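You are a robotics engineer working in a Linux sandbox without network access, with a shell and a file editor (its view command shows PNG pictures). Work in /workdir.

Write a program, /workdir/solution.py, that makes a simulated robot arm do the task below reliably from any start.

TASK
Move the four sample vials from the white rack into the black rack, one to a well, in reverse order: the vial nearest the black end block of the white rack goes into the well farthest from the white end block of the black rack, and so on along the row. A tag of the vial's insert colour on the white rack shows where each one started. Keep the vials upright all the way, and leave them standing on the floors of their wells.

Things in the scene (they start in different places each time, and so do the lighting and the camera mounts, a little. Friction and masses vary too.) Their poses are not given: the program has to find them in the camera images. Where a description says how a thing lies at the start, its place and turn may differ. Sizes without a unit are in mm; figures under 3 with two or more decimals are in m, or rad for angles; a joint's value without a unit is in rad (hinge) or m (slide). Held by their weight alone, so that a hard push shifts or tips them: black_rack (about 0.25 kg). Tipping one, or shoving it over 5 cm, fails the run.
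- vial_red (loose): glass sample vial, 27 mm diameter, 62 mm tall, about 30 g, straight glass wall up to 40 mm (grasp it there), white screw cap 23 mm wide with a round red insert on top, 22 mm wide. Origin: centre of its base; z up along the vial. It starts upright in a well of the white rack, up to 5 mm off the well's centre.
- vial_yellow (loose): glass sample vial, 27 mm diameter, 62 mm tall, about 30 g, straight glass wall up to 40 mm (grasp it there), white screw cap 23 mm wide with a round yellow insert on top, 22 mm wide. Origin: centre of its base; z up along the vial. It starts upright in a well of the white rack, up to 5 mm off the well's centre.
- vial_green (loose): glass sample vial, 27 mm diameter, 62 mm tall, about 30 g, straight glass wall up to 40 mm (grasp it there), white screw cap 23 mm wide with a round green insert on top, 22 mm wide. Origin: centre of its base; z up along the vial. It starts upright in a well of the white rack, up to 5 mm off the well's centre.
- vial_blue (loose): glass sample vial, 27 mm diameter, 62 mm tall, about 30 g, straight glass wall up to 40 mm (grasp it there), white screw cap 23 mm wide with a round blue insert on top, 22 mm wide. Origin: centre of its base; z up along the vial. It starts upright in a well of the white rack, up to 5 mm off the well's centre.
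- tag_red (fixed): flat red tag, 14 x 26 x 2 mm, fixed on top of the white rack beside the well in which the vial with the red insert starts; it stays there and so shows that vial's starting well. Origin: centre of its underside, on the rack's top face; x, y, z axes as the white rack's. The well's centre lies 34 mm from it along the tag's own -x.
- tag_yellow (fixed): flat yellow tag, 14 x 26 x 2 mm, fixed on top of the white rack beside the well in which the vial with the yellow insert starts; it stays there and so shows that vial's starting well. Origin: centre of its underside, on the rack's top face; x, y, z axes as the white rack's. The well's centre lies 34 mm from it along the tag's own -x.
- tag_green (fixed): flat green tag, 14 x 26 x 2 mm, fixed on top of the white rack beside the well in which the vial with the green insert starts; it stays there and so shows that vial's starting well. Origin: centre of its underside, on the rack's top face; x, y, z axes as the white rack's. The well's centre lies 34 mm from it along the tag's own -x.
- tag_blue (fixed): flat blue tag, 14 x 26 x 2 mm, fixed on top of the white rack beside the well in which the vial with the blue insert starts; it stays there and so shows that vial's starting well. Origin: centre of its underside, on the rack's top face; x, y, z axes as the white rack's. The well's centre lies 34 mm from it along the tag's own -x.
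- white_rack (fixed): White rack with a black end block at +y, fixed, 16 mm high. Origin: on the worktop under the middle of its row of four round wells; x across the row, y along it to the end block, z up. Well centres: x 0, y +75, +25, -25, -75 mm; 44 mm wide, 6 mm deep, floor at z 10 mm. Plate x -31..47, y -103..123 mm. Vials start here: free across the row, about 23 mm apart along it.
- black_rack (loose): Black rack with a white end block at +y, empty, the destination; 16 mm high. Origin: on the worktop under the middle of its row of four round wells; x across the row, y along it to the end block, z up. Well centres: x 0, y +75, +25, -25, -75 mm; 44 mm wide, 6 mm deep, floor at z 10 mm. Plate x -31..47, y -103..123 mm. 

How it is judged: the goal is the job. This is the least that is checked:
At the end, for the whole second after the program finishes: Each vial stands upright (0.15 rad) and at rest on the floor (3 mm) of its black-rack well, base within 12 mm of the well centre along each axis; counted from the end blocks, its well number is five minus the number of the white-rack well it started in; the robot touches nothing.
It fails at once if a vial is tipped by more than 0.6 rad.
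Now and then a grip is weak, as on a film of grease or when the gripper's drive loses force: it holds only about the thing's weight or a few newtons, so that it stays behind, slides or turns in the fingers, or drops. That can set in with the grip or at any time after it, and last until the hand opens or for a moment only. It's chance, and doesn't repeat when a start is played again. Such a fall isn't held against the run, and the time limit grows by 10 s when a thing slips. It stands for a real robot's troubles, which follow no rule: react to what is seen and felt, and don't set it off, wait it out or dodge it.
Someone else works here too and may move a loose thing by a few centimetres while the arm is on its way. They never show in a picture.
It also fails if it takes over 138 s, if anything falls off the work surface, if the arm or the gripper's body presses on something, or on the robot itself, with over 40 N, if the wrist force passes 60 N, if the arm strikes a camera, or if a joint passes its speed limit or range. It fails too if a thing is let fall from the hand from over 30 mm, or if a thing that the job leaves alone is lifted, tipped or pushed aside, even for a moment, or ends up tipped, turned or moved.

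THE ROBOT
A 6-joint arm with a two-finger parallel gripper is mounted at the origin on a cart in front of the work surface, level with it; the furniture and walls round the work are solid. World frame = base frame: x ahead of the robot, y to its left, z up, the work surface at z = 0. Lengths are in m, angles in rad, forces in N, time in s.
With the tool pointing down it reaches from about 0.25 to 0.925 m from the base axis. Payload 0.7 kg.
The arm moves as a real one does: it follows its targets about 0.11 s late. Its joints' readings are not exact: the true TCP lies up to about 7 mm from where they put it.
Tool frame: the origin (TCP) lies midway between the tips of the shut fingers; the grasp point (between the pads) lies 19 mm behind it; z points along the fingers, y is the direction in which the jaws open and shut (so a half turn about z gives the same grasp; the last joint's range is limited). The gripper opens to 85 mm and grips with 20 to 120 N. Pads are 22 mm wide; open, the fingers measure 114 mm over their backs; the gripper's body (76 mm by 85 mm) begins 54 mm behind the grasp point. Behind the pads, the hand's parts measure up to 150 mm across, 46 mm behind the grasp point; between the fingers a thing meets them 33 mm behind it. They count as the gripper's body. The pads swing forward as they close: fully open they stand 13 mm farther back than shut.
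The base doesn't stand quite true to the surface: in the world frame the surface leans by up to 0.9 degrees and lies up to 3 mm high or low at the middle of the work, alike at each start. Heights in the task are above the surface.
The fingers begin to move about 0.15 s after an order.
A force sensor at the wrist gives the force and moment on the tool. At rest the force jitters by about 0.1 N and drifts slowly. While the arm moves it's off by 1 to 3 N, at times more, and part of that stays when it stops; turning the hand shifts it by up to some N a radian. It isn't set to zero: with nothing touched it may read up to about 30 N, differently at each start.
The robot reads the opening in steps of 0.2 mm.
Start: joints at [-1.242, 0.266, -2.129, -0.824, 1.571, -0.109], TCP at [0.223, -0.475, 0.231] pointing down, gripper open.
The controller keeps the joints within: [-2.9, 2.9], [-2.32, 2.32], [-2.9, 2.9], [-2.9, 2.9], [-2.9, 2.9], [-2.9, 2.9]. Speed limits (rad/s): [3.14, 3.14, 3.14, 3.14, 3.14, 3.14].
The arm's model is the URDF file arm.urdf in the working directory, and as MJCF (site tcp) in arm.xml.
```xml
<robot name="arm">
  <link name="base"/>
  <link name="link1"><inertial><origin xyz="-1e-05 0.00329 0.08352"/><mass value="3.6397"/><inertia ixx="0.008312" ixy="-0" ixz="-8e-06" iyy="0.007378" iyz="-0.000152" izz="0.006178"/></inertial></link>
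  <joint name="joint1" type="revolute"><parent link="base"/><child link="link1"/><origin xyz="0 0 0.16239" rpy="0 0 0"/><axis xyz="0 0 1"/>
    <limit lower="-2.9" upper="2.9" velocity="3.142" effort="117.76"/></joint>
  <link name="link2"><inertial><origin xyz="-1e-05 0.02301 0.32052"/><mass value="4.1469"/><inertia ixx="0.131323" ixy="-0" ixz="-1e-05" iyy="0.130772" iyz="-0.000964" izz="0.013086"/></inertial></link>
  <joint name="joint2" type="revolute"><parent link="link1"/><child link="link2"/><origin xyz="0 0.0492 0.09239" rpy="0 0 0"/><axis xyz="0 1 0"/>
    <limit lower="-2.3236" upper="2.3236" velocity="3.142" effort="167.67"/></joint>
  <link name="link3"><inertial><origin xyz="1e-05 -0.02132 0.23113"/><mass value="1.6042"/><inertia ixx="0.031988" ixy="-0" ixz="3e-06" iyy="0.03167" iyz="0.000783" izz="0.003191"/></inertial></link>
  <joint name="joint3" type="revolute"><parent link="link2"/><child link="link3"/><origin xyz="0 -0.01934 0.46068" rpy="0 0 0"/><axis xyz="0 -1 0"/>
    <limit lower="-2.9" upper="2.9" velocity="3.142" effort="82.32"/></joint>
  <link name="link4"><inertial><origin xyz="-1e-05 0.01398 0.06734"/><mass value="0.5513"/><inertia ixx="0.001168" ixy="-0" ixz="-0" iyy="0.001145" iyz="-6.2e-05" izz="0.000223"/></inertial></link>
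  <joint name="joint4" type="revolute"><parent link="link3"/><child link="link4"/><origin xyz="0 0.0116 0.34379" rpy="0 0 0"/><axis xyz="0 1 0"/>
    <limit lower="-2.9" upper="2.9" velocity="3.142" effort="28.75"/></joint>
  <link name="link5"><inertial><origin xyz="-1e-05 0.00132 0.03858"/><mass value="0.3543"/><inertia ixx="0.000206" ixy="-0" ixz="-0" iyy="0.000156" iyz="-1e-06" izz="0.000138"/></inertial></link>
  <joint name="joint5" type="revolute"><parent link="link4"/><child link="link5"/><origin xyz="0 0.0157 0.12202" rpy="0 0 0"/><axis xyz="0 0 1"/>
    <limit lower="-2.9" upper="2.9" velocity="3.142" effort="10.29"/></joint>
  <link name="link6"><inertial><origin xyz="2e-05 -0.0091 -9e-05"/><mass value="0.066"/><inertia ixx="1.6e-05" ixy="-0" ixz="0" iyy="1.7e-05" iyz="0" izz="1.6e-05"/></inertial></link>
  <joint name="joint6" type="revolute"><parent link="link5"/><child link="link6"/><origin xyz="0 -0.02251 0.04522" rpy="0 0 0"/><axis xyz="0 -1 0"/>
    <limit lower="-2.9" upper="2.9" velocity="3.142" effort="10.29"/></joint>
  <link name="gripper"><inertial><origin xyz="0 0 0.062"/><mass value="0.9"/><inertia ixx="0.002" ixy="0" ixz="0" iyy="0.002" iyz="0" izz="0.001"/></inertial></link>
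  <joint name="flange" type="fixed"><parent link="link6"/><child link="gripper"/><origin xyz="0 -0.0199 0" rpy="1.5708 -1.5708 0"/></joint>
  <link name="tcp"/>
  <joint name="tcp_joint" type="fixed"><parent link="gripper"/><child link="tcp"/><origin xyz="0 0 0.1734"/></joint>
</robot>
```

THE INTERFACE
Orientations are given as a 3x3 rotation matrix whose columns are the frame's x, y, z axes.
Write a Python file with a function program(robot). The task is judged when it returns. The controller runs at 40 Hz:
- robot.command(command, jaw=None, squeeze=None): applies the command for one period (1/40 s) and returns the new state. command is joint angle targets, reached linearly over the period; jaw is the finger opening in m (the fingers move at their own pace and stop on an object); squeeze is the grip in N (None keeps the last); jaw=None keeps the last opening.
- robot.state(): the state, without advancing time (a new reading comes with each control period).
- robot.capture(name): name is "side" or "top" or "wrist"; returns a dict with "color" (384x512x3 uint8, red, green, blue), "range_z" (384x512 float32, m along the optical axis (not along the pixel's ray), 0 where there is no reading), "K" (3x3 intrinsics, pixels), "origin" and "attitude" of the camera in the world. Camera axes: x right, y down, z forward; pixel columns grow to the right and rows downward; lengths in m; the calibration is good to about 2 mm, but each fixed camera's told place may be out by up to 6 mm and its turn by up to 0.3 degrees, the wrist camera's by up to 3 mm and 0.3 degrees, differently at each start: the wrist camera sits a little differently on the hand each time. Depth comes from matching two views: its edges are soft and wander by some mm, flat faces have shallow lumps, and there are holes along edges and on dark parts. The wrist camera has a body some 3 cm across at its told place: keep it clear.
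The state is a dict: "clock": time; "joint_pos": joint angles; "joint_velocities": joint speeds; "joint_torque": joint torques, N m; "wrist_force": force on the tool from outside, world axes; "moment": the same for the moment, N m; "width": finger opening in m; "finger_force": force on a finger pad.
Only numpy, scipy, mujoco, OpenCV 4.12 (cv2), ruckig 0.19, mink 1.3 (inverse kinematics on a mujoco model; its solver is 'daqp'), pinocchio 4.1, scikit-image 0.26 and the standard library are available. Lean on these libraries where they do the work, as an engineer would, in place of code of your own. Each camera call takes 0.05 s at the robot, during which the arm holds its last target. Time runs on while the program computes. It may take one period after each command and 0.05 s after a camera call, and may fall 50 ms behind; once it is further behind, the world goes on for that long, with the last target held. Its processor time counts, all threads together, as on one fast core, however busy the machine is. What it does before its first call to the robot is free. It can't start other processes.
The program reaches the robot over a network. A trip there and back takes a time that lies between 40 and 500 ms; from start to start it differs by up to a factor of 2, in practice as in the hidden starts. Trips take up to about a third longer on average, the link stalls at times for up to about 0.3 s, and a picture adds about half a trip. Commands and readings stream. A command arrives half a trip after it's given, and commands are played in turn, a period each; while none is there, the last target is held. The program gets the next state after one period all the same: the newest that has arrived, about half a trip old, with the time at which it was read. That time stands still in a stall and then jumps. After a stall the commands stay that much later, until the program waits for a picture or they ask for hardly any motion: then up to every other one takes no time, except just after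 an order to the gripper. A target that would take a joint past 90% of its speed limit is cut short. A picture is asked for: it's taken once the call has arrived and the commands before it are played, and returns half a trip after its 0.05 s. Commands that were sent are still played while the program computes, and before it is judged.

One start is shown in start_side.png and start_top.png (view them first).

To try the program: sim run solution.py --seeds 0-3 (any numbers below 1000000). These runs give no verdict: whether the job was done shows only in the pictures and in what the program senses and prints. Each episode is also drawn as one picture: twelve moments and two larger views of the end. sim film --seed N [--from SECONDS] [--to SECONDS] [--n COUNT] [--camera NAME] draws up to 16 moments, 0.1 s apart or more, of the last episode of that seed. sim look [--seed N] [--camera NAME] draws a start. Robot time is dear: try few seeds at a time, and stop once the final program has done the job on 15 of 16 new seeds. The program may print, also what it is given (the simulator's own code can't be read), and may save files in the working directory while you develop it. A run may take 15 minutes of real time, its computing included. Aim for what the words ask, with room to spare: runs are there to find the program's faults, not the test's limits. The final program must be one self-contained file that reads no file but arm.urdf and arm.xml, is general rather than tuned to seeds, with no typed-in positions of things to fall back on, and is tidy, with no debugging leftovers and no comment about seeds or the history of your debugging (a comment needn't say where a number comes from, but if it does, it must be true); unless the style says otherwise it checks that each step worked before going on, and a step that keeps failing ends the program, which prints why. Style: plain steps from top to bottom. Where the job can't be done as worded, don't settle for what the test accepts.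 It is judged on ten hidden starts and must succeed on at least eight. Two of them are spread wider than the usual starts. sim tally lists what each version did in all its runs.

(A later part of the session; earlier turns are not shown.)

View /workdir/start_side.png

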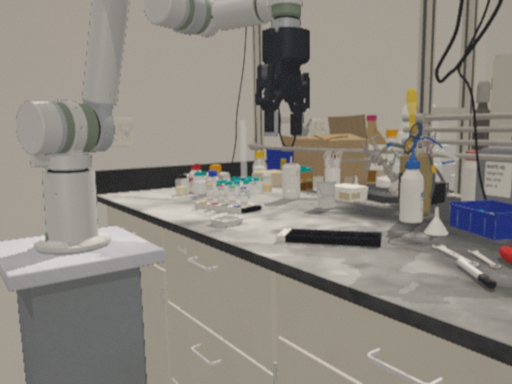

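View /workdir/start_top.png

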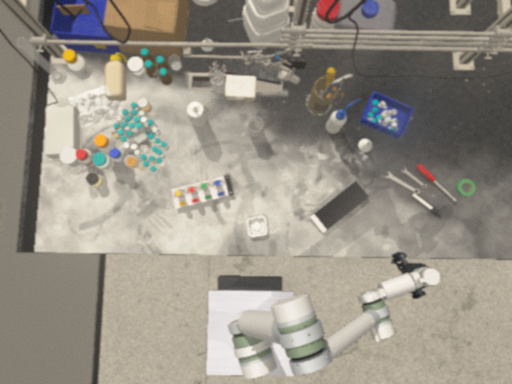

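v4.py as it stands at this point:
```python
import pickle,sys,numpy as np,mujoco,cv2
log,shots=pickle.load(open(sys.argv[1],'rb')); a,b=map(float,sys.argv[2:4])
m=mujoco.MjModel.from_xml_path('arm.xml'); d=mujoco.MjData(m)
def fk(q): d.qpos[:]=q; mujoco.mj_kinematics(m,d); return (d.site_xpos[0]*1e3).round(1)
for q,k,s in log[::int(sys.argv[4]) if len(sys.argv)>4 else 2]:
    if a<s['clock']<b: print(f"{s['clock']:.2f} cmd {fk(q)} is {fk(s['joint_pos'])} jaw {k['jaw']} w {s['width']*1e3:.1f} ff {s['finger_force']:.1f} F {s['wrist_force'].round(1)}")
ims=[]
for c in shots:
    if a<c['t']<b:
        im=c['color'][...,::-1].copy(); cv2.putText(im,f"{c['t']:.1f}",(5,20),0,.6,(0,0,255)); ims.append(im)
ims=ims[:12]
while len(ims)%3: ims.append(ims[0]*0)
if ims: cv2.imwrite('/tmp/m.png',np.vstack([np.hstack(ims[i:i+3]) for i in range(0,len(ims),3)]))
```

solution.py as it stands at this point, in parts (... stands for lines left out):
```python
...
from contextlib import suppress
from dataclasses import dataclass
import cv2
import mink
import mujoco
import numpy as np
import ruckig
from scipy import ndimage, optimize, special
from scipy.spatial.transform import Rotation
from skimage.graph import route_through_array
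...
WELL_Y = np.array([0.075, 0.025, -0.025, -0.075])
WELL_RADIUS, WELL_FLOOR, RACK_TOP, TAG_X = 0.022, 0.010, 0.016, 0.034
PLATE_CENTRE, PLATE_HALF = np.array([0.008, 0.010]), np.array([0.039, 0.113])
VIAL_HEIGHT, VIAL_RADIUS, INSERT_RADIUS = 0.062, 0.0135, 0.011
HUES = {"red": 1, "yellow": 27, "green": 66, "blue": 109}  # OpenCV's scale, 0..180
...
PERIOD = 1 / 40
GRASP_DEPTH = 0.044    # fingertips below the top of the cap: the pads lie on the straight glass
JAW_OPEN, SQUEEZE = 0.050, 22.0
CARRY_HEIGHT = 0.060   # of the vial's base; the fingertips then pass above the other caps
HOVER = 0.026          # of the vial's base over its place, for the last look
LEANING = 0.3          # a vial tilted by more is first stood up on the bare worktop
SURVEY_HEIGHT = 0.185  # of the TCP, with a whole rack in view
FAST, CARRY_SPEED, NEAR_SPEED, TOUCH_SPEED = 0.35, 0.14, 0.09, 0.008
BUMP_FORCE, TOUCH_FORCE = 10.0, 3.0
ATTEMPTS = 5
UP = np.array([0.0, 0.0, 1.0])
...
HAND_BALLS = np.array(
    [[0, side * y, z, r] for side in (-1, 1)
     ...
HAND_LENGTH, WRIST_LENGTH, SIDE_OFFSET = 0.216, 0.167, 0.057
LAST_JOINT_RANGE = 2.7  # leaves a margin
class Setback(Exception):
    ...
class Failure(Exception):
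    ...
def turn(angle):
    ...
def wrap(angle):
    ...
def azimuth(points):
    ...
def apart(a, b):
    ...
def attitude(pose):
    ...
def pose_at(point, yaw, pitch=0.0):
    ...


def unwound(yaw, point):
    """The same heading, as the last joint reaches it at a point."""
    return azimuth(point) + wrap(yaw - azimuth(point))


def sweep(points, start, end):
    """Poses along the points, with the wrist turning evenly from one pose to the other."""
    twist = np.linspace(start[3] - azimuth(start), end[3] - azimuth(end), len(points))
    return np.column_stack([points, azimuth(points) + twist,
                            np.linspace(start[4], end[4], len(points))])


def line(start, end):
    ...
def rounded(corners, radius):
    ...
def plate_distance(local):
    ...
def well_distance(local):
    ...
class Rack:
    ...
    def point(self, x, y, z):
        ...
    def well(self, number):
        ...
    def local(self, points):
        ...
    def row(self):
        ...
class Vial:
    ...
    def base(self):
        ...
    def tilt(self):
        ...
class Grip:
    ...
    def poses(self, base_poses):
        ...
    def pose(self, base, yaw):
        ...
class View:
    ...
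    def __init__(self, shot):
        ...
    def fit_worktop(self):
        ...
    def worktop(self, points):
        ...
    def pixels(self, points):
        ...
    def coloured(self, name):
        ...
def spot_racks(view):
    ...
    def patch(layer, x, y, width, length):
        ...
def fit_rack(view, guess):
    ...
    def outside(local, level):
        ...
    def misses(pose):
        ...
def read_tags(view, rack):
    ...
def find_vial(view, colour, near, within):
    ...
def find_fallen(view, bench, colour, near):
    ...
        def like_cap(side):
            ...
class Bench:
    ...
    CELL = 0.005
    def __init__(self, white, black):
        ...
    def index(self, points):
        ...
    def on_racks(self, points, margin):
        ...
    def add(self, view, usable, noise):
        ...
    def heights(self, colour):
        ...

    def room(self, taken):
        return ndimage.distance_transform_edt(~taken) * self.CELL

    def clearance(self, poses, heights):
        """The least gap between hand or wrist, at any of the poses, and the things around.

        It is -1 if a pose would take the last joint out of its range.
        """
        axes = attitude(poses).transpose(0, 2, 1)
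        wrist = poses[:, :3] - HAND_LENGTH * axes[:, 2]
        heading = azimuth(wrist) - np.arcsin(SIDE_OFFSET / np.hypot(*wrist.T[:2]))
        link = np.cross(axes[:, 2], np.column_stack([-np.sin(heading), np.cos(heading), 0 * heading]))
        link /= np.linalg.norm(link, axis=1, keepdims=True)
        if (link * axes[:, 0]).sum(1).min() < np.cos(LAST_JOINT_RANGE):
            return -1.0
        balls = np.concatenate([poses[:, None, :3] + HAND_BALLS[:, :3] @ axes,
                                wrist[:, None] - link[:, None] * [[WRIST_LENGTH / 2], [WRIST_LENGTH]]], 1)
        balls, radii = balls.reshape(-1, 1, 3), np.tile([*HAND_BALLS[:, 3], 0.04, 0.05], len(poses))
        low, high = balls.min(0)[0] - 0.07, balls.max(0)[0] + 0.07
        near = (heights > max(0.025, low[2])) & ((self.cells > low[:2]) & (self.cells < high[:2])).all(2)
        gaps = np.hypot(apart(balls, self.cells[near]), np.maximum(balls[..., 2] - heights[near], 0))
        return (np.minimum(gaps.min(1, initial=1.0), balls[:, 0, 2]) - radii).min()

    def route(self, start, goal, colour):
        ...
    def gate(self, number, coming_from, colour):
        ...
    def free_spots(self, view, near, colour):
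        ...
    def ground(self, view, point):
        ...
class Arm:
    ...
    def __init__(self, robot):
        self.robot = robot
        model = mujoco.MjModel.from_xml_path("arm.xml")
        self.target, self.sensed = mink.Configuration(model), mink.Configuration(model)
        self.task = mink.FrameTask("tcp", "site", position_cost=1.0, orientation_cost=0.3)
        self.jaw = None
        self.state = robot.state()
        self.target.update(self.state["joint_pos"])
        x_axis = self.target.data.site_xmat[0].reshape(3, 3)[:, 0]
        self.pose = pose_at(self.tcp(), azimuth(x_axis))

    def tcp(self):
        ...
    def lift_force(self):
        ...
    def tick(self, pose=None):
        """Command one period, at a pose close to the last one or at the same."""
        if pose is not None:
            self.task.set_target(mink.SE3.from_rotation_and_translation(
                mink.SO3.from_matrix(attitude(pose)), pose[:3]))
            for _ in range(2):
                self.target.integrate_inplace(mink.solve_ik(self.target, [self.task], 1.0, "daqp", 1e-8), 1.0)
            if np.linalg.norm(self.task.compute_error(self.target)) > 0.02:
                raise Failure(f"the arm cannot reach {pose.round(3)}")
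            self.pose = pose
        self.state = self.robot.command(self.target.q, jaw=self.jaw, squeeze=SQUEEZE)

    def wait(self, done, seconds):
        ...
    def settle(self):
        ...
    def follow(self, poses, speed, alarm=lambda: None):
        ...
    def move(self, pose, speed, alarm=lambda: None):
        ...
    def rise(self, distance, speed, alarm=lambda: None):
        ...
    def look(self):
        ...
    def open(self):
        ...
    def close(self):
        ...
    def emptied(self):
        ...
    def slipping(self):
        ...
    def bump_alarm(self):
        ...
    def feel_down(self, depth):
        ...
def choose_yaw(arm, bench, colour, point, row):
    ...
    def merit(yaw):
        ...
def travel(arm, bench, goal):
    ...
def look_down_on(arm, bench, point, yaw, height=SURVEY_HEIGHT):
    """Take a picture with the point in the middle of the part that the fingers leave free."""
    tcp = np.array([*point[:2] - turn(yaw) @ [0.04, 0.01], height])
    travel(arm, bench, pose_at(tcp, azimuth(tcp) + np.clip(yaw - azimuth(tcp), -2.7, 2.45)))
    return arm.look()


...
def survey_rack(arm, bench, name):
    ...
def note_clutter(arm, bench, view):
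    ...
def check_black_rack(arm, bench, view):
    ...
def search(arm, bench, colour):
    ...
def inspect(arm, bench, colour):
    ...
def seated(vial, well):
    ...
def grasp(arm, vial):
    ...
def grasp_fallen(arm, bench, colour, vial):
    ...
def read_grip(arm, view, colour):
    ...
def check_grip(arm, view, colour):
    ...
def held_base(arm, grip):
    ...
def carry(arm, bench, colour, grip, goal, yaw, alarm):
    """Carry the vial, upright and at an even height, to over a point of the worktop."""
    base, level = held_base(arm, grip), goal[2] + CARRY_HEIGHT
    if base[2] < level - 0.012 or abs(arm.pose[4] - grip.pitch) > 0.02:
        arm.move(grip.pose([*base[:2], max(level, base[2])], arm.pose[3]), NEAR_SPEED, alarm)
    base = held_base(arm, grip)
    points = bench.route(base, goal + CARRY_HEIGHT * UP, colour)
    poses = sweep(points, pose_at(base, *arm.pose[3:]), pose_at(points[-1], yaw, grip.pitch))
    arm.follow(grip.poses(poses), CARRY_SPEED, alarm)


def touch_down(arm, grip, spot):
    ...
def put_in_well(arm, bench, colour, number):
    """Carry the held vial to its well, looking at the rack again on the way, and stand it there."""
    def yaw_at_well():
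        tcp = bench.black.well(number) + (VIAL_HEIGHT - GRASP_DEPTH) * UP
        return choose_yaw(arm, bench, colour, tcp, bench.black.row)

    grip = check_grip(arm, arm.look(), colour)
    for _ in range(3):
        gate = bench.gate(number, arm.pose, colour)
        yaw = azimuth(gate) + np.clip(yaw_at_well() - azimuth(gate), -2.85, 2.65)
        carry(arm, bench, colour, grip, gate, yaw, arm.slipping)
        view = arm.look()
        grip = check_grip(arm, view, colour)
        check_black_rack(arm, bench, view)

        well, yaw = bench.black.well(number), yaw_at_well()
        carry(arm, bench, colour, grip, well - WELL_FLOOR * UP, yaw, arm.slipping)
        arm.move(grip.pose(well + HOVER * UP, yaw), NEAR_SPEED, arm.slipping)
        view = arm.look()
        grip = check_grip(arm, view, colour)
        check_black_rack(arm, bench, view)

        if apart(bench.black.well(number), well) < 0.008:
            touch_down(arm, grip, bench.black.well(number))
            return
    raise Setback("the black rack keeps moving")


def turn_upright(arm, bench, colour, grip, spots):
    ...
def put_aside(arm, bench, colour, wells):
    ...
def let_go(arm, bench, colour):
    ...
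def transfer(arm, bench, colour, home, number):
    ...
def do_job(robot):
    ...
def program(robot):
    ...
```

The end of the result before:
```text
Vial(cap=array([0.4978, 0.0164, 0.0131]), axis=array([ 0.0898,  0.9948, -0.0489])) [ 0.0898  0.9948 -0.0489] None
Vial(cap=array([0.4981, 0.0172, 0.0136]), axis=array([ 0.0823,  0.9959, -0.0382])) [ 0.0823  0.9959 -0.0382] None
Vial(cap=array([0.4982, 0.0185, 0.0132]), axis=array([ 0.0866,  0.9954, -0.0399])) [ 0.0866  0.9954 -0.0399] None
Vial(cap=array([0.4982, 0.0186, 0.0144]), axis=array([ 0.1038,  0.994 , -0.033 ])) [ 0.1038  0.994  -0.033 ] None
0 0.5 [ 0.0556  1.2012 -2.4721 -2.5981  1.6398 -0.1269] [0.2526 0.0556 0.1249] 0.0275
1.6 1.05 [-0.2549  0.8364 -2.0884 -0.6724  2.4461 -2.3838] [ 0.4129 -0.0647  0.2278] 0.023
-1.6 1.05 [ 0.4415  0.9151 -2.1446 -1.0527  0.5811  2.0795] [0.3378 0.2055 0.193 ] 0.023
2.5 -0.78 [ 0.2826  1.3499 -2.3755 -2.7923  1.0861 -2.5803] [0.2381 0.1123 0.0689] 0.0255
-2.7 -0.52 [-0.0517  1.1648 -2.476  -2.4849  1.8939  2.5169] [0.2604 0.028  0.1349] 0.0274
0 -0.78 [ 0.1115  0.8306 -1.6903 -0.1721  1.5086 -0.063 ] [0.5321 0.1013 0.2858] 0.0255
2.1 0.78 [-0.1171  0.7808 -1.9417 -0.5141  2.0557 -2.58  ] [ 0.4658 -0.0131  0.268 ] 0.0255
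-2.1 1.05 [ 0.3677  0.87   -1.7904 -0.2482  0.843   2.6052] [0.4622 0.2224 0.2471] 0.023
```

```bash
cd /workdir; python - <<'E'
s=open('solution.py').read()
def rep(a,b):
    global s
    assert s.count(a)==1,(s.count(a),a)
    s=s.replace(a,b)
rep('''        It is -1 if a pose would take the last joint out of its range.''','''        It is -1 if a pose would take the wrist to the end of its range, or too close to the base.''')
rep('''        if (link * axes[:, 0]).sum(1).min() < np.cos(LAST_JOINT_RANGE):
            return -1.0
        balls = np.concatenate([poses[:, None, :3] + HAND_BALLS[:, :3] @ axes,
                                wrist[:, None] - link[:, None] * [[WRIST_LENGTH / 2], [WRIST_LENGTH]]], 1)
''','''        joint4 = wrist - WRIST_LENGTH * link
        if ((link * axes[:, 0]).sum(1).min() < np.cos(LAST_JOINT_RANGE) or link[:, 2].max() > 0.52
                or np.hypot(*joint4.T[:2]).min() < 0.13):
            return -1.0
        balls = np.concatenate([poses[:, None, :3] + HAND_BALLS[:, :3] @ axes,
                                np.stack([(wrist + joint4) / 2, joint4], 1)], 1)
''')
rep('''        self.jaw = None
''','''        self.limits = [mink.ConfigurationLimit(model, min_distance_from_limits=0.04)]
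        self.jaw = None
''')
rep('''                self.target.integrate_inplace(mink.solve_ik(self.target, [self.task], 1.0, "daqp", 1e-8), 1.0)''','''                step = mink.solve_ik(self.target, [self.task], 1.0, "daqp", 1e-8, limits=self.limits)
                self.target.integrate_inplace(step, 1.0)''')
rep("np.clip(yaw_at_well() - azimuth(gate), -2.85, 2.65)","np.clip(yaw_at_well() - azimuth(gate), -2.8, 2.55)")
open('solution.py','w').write(s)
E
cat > lay_tail.py <<'E'

_transfer=transfer
def transfer(arm,bench,colour,home,number):
    if home>=len(LAY): raise Failure('test over')
    tw,pitch=LAY[home]
    vial,view=inspect(arm,bench,colour); grasp(arm,vial); arm.rise(.06,.09)
    view=arm.look(); grip=read_grip(arm,view,colour)
    spot=bench.free_spots(view,(bench.white.origin+bench.black.origin)/2+[.04,0,0],colour)[0]
    carry(arm,bench,colour,grip,spot,azimuth(spot)+tw,lambda:None)
    p=pose_at(spot+[0,0,.09],arm.pose[3],pitch); arm.move(p,.1); p=p.copy(); p[2]=spot[2]+.026; arm.move(p,.09); arm.settle()
    let_go(arm,bench,colour); print('laid',arm.state['clock'])
    _transfer(arm,bench,colour,home,number)
E
(cat solution.py; echo 'LAY=[(1.3,-.7),(0,.58)]'; cat lay_tail.py dev_tail.py) > dev.py; (cat solution.py; echo 'LAY=[(0,-.7),(-2.3,-.62)]'; cat lay_tail.py dev_tail.py) > dev2.py; sim run dev.py --seeds 1-1 > /tmp/a & sim run dev2.py --seeds 4-4 >/tmp/b; wait; cat /tmp/a /tmp/b
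```

```text
seed 1: ran (102.06 s, 2.24 s of it while the program computed)
  peaks (forces smoothed over 0.04 s; joint_speed as a share of its limit): {'wrist_N': 8.04, 'joint_speed': 0.73}
  printed:
      4.0 rack (array([534.4, 253.3,   5.9]), 5.711)
      9.4 rack (array([ 4.606e+02, -3.353e+02, -4.000e-01]), 2.82)
      10.9-12.9 grasp
      14.2 grip (array([ 0.7, -0.7, 17.6]), -0.0)
    laid 21.175
      23.0-25.6 search
      25.6 seated False off [  44.  -230.8    0.4] tilt 1.621
    25.4 s, yellow vial: it has fallen over; standing it up
      32.8 grip (array([-12.6,  -0.5,  10. ]), 0.792)
      36.6 grip (array([-12.5,  -0.5,  10.8]), 0.785)
      36.6-38.6 touch_down
      32.5-38.6 put_aside
      41.8 seated False off [  46.6 -226.8  -13.8] tilt 0.041
      41.8-43.8 grasp
      45.1 grip (array([ 0.4, -0.4, 17.4]), -0.0)
      47.1 grip (array([ 0.4, -0.3, 17.9]), -0.0)
      47.1 rack (array([533.4, 252. ,   5.3]), 5.713)
      49.0 grip (array([ 0.5, -0.6, 18.1]), -0.0)
      49.0 rack (array([533.6, 252.5,   5. ]), 5.711)
      49.2-51.0 touch_down
      52.9 rack (array([533.6, 252.4,   5.3]), 5.715)
      53.0 seated True off [ 0.9  0.4 -0.5] tilt 0.025
      55.7-57.6 grasp
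      58.9 grip (array([ 0.7, -0.4, 17.7]), -0.0)
    laid 65.5083
      67.5-70.1 search
      70.1 seated False off [   4.6 -268.2    0.6] tilt 1.631
    69.8 s, red vial: it has fallen over; standing it up
      79.9 grip (array([-17.5,   5. ,   6. ]), 1.075)
      83.9 grip (array([-17.4,   5. ,   6.6]), 1.077)
      83.9-85.5 touch_down
      79.5-85.5 put_aside
      88.9 seated False off [   5.6 -264.2  -13.2] tilt 0.007
      88.9-91.0 grasp
      92.3 grip (array([ 1.1, -0. , 17.9]), 0.0)
      94.7 grip (array([ 0.6, -0.1, 17.9]), 0.0)
      94.7 rack (array([534. , 252.4,   5.4]), 5.714)
      96.7 grip (array([ 0.7, -0.3, 18.3]), 0.0)
      96.7 rack (array([534. , 252.9,   5.3]), 5.71)
      96.8-98.6 touch_down
      100.4 rack (array([533.9, 253. ,   5.6]), 5.712)
      100.5 seated True off [ 2.   0.1 -0.2] tilt 0.012
    Stopped: test over
    d/run_2194459.pkl
seed 1 drawn, picture: /workdir/pics/film_16_1.png
1 run
seed 4: ran (97.67 s, 2.38 s of it while the program computed)
  peaks (forces smoothed over 0.04 s; joint_speed as a share of its limit): {'wrist_N': 9.85, 'joint_speed': 0.65}
  printed:
      2.8 rack (array([ 514.1, -270.1,   -4.3]), 4.238)
      6.9 rack (array([530.9, 316.6,   2.5]), 3.651)
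      8.6-10.5 grasp
      11.7 grip (array([ 0.6,  2.2, 17.4]), 0.0)
    laid 16.8417
      18.9-21.4 search
      21.4 seated False off [117.9 247.1   6.7] tilt 1.629
    21.2 s, blue vial: it has fallen over; standing it up
      28.6 grip (array([-15.4,   0.6,   4.4]), 1.062)
      32.3 grip (array([-15.7,   0.7,   4.8]), 1.064)
      32.3-33.7 touch_down
      28.3-33.7 put_aside
      37.1 seated False off [122.5 244.5  -6.8] tilt 0.008
      37.1-39.3 grasp
      40.6 grip (array([ 1.3,  1.9, 16.9]), -0.0)
      42.9 grip (array([ 1.8,  1. , 17.4]), -0.0)
      42.9 rack (array([ 514.8, -270.4,   -4.7]), 4.239)
      44.7 grip (array([ 1.2,  2.4, 17.6]), 0.0)
      44.7 rack (array([ 514.5, -270.4,   -4.6]), 4.242)
      44.9-46.5 touch_down
      48.3 rack (array([ 514.2, -270.3,   -4.5]), 4.241)
      48.5 seated True off [0.2 0.6 1.1] tilt 0.003
      51.0-52.9 grasp
      54.1 grip (array([ 1.8,  2.6, 17.5]), 0.0)
    laid 59.925
      62.0-64.2 search
      64.2 seated False off [ 52.2 290.7   7.2] tilt 1.648
    64.0 s, green vial: it has fallen over; standing it up
      71.8 grip (array([-15.9,   1.7,  11.2]), 0.82)
      75.7 grip (array([-15.5,   2. ,  12.2]), 0.815)
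      75.7-77.1 touch_down
      71.2-77.1 put_aside
      80.3 seated False off [ 56.9 293.1  -6.2] tilt 0.014
      80.3-82.2 grasp
    82.8 s, green vial: the grip is weak; trying again
      83.2 grip (array([ 0.5,  1.3, 47.5]), 0.0)
      82.8-83.2 put_aside
      84.9 seated False off [ 56.2 292.2  -6.2] tilt 0.006
      84.9-87.0 grasp
      88.2 grip (array([ 0.9,  2.1, 16.9]), 0.0)
      90.7 grip (array([ 1.5,  2.7, 17.8]), -0.0)
      90.7 rack (array([ 514.6, -270.6,   -4.5]), 4.241)
      92.5 grip (array([ 0.8,  2.7, 17.5]), -0.0)
      92.5 rack (array([ 514.2, -270.8,   -4.4]), 4.242)
      92.6-94.2 touch_down
      96.1 rack (array([ 514.1, -270.7,   -4.3]), 4.241)
      96.2 seated True off [2.6 1.8 0.6] tilt 0.035
    Stopped: test over
    d/run_2194455.pkl
seed 4 drawn, picture: /workdir/pics/film_15_4.png
1 run
```

```bash
cd /workdir; sim film --seed 1 --from 73 --to 88 --n 12 --camera side; python v4.py d/run_2194459.pkl 67 89 10000
```

View /tmp/m.png

```text
picture: /workdir/pics/part_0_1.png
```

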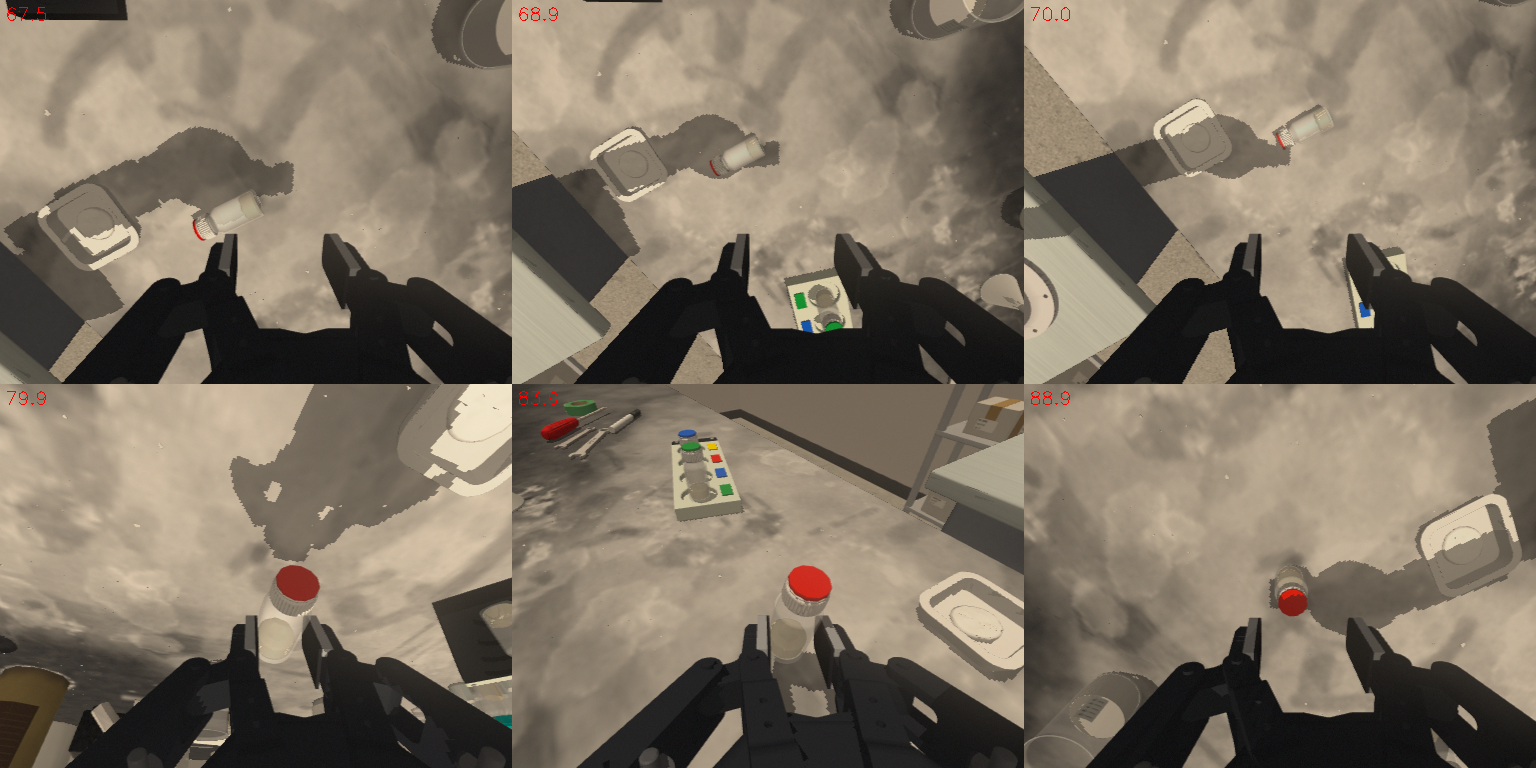

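```bash
cd /workdir; python - <<'E'
s=open('solution.py').read()
def rep(a,b):
    global s
    assert s.count(a)==1,(s.count(a),a)
    s=s.replace(a,b)
rep('''def sweep(points''','''def in_range(yaw, point):
    """The nearest heading that keeps the last joint well inside its range at a point."""
    return azimuth(point) + np.clip(yaw - azimuth(point), -2.8, 2.5)


def sweep(points''')
rep("pose_at(tcp, azimuth(tcp) + np.clip(yaw - azimuth(tcp), -2.7, 2.45))","pose_at(tcp, in_range(yaw, tcp))")
rep('''        gate = bench.gate(number, arm.pose, colour)
        yaw = azimuth(gate) + np.clip(yaw_at_well() - azimuth(gate), -2.8, 2.55)
        carry(arm, bench, colour, grip, gate, yaw, arm.slipping)''','''        carry(arm, bench, colour, grip, bench.gate(number, arm.pose, colour), yaw_at_well(), arm.slipping)''')
rep("pose_at(points[-1], yaw, grip.pitch))","pose_at(goal, in_range(yaw, goal), grip.pitch))")
open('solution.py','w').write(s)
E
cat solution.py dev_tail.py > dev.py; sim run dev.py --seeds 100-103 > /tmp/b1; grep -v -e ' grasp' -e touch_down -e 'rack (' -e 'seated False' -e 'grip (array(.*1[678]\.[0-9 ]\])' /tmp/b1
```

```text
seed 100: ran (75.94 s, 3.62 s of it while the program computed)
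  peaks (forces smoothed over 0.04 s; joint_speed as a share of its limit): {'wrist_N': 10.79, 'joint_speed': 0.45}
  printed:
    13.0 s, green vial: the grip is weak; trying again
      13.5 grip (array([ 0.2,  1.6, 19.3]), 0.0)
      14.4 grip (array([ 0.7,  1.5, 20.1]), 0.0)
      13.0-16.3 put_aside
      28.9 seated True off [-0.3 -0.1  1. ] tilt 0.003
      42.6 seated True off [0.  0.4 0.6] tilt 0.012
      57.4 seated True off [0.2 1.2 0.2] tilt 0.029
      73.0 seated True off [-0.8  1.3 -0.1] tilt 0.017
      74.4 seated True off [-0.2  3.6 -0.1] tilt 0.033
      74.4 seated True off [0.3 3.2 0.3] tilt 0.038
      74.4 seated True off [1.7 0.1 0.5] tilt 0.028
      74.4 seated True off [ 2.5 -4.   1.2] tilt 0.085
    Done. Black rack from its end block: blue, yellow, red, green
    d/run_2196593.pkl
seed 101: ran (71.17 s, 3.2 s of it while the program computed)
  peaks (forces smoothed over 0.04 s; joint_speed as a share of its limit): {'wrist_N': 7.25, 'joint_speed': 0.51}
  printed:
      22.3 seated True off [ 1.1 -1.3 -0.5] tilt 0.002
      37.4 seated True off [1.5 0.4 0.1] tilt 0.009
      52.5 seated True off [0.8 0.2 0.5] tilt 0.007
      68.4 seated True off [2.4 0.1 1.1] tilt 0.004
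      69.7 seated True off [1.8 0.8 1.2] tilt 0.017
      69.7 seated True off [-0.5 -1.2  0.4] tilt 0.040
      69.7 seated True off [2.2 1.3 0.2] tilt 0.009
      69.7 seated True off [ 4.   0.2 -0.4] tilt 0.042
    Done. Black rack from its end block: red, green, yellow, blue
    d/run_2196454.pkl
seed 102: ran (79.74 s, 2.99 s of it while the program computed)
  peaks (forces smoothed over 0.04 s; joint_speed as a share of its limit): {'wrist_N': 10.23, 'joint_speed': 0.28}; upsets: ['black_rack was moved 26 mm at 1.9 s']
  printed:
      21.8 seated True off [ 1.9 -0.2 -0.3] tilt 0.015
      36.8 seated True off [-0.2 -0.3  0.2] tilt 0.011
    43.3 s, blue vial: the grip is weak; trying again
      43.9 grip (array([ 0.2,  0.5, 23. ]), -0.0)
      45.5 grip (array([-0.5,  1.2, 23.5]), -0.0)
      43.3-47.2 put_aside
      61.5 seated True off [ 1.  -0.4  0.7] tilt 0.012
    70.9 s, green vial: the grip is weak; trying again
      71.3 grip (array([-0. ,  1.1, 20.5]), -0.0)
      73.0 grip (array([ 0.4,  1.2, 19.7]), -0.0)
      70.9-74.6 put_aside
      76.6 seated True off [ 0.6 -0.2  1.3] tilt 0.024
      78.3 seated True off [-2.5  1.8  1.3] tilt 0.037
      78.3 seated True off [-1.2  1.2  0.6] tilt 0.029
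      78.3 seated True off [-0.7  1.3  0.2] tilt 0.006
      78.3 seated True off [ 0.3  1.  -0.4] tilt 0.027
    Done. Black rack from its end block: green, blue, yellow, red
    d/run_2196639.pkl
seed 103: ran (72.53 s, 3.68 s of it while the program computed)
  peaks (forces smoothed over 0.04 s; joint_speed as a share of its limit): {'wrist_N': 7.88, 'joint_speed': 0.49}; upsets: ['black_rack was moved 18 mm at 3.1 s']
  printed:
      22.6 seated True off [ 0.9 -0.4 -0.6] tilt 0.024
      37.9 seated True off [ 0.3 -0.5 -0.1] tilt 0.005
      53.4 seated True off [-0.3 -0.1  0.5] tilt 0.016
      69.6 seated True off [0.3 0.8 1.1] tilt 0.026
      71.1 seated True off [-0.6 -1.1  1.1] tilt 0.013
      71.1 seated True off [-0.2  2.7  0.6] tilt 0.055
      71.1 seated True off [-1.1  0.1 -0.2] tilt 0.023
      71.1 seated True off [-0.9  1.  -0.6] tilt 0.052
    Done. Black rack from its end block: green, yellow, blue, red
    d/run_2196447.pkl
seed 100 drawn, picture: /workdir/pics/film_20_100.png
seed 101 drawn, picture: /workdir/pics/film_20_101.png
seed 102 drawn, picture: /workdir/pics/film_20_102.png
seed 103 drawn, picture: /workdir/pics/film_20_103.png
4 run
```

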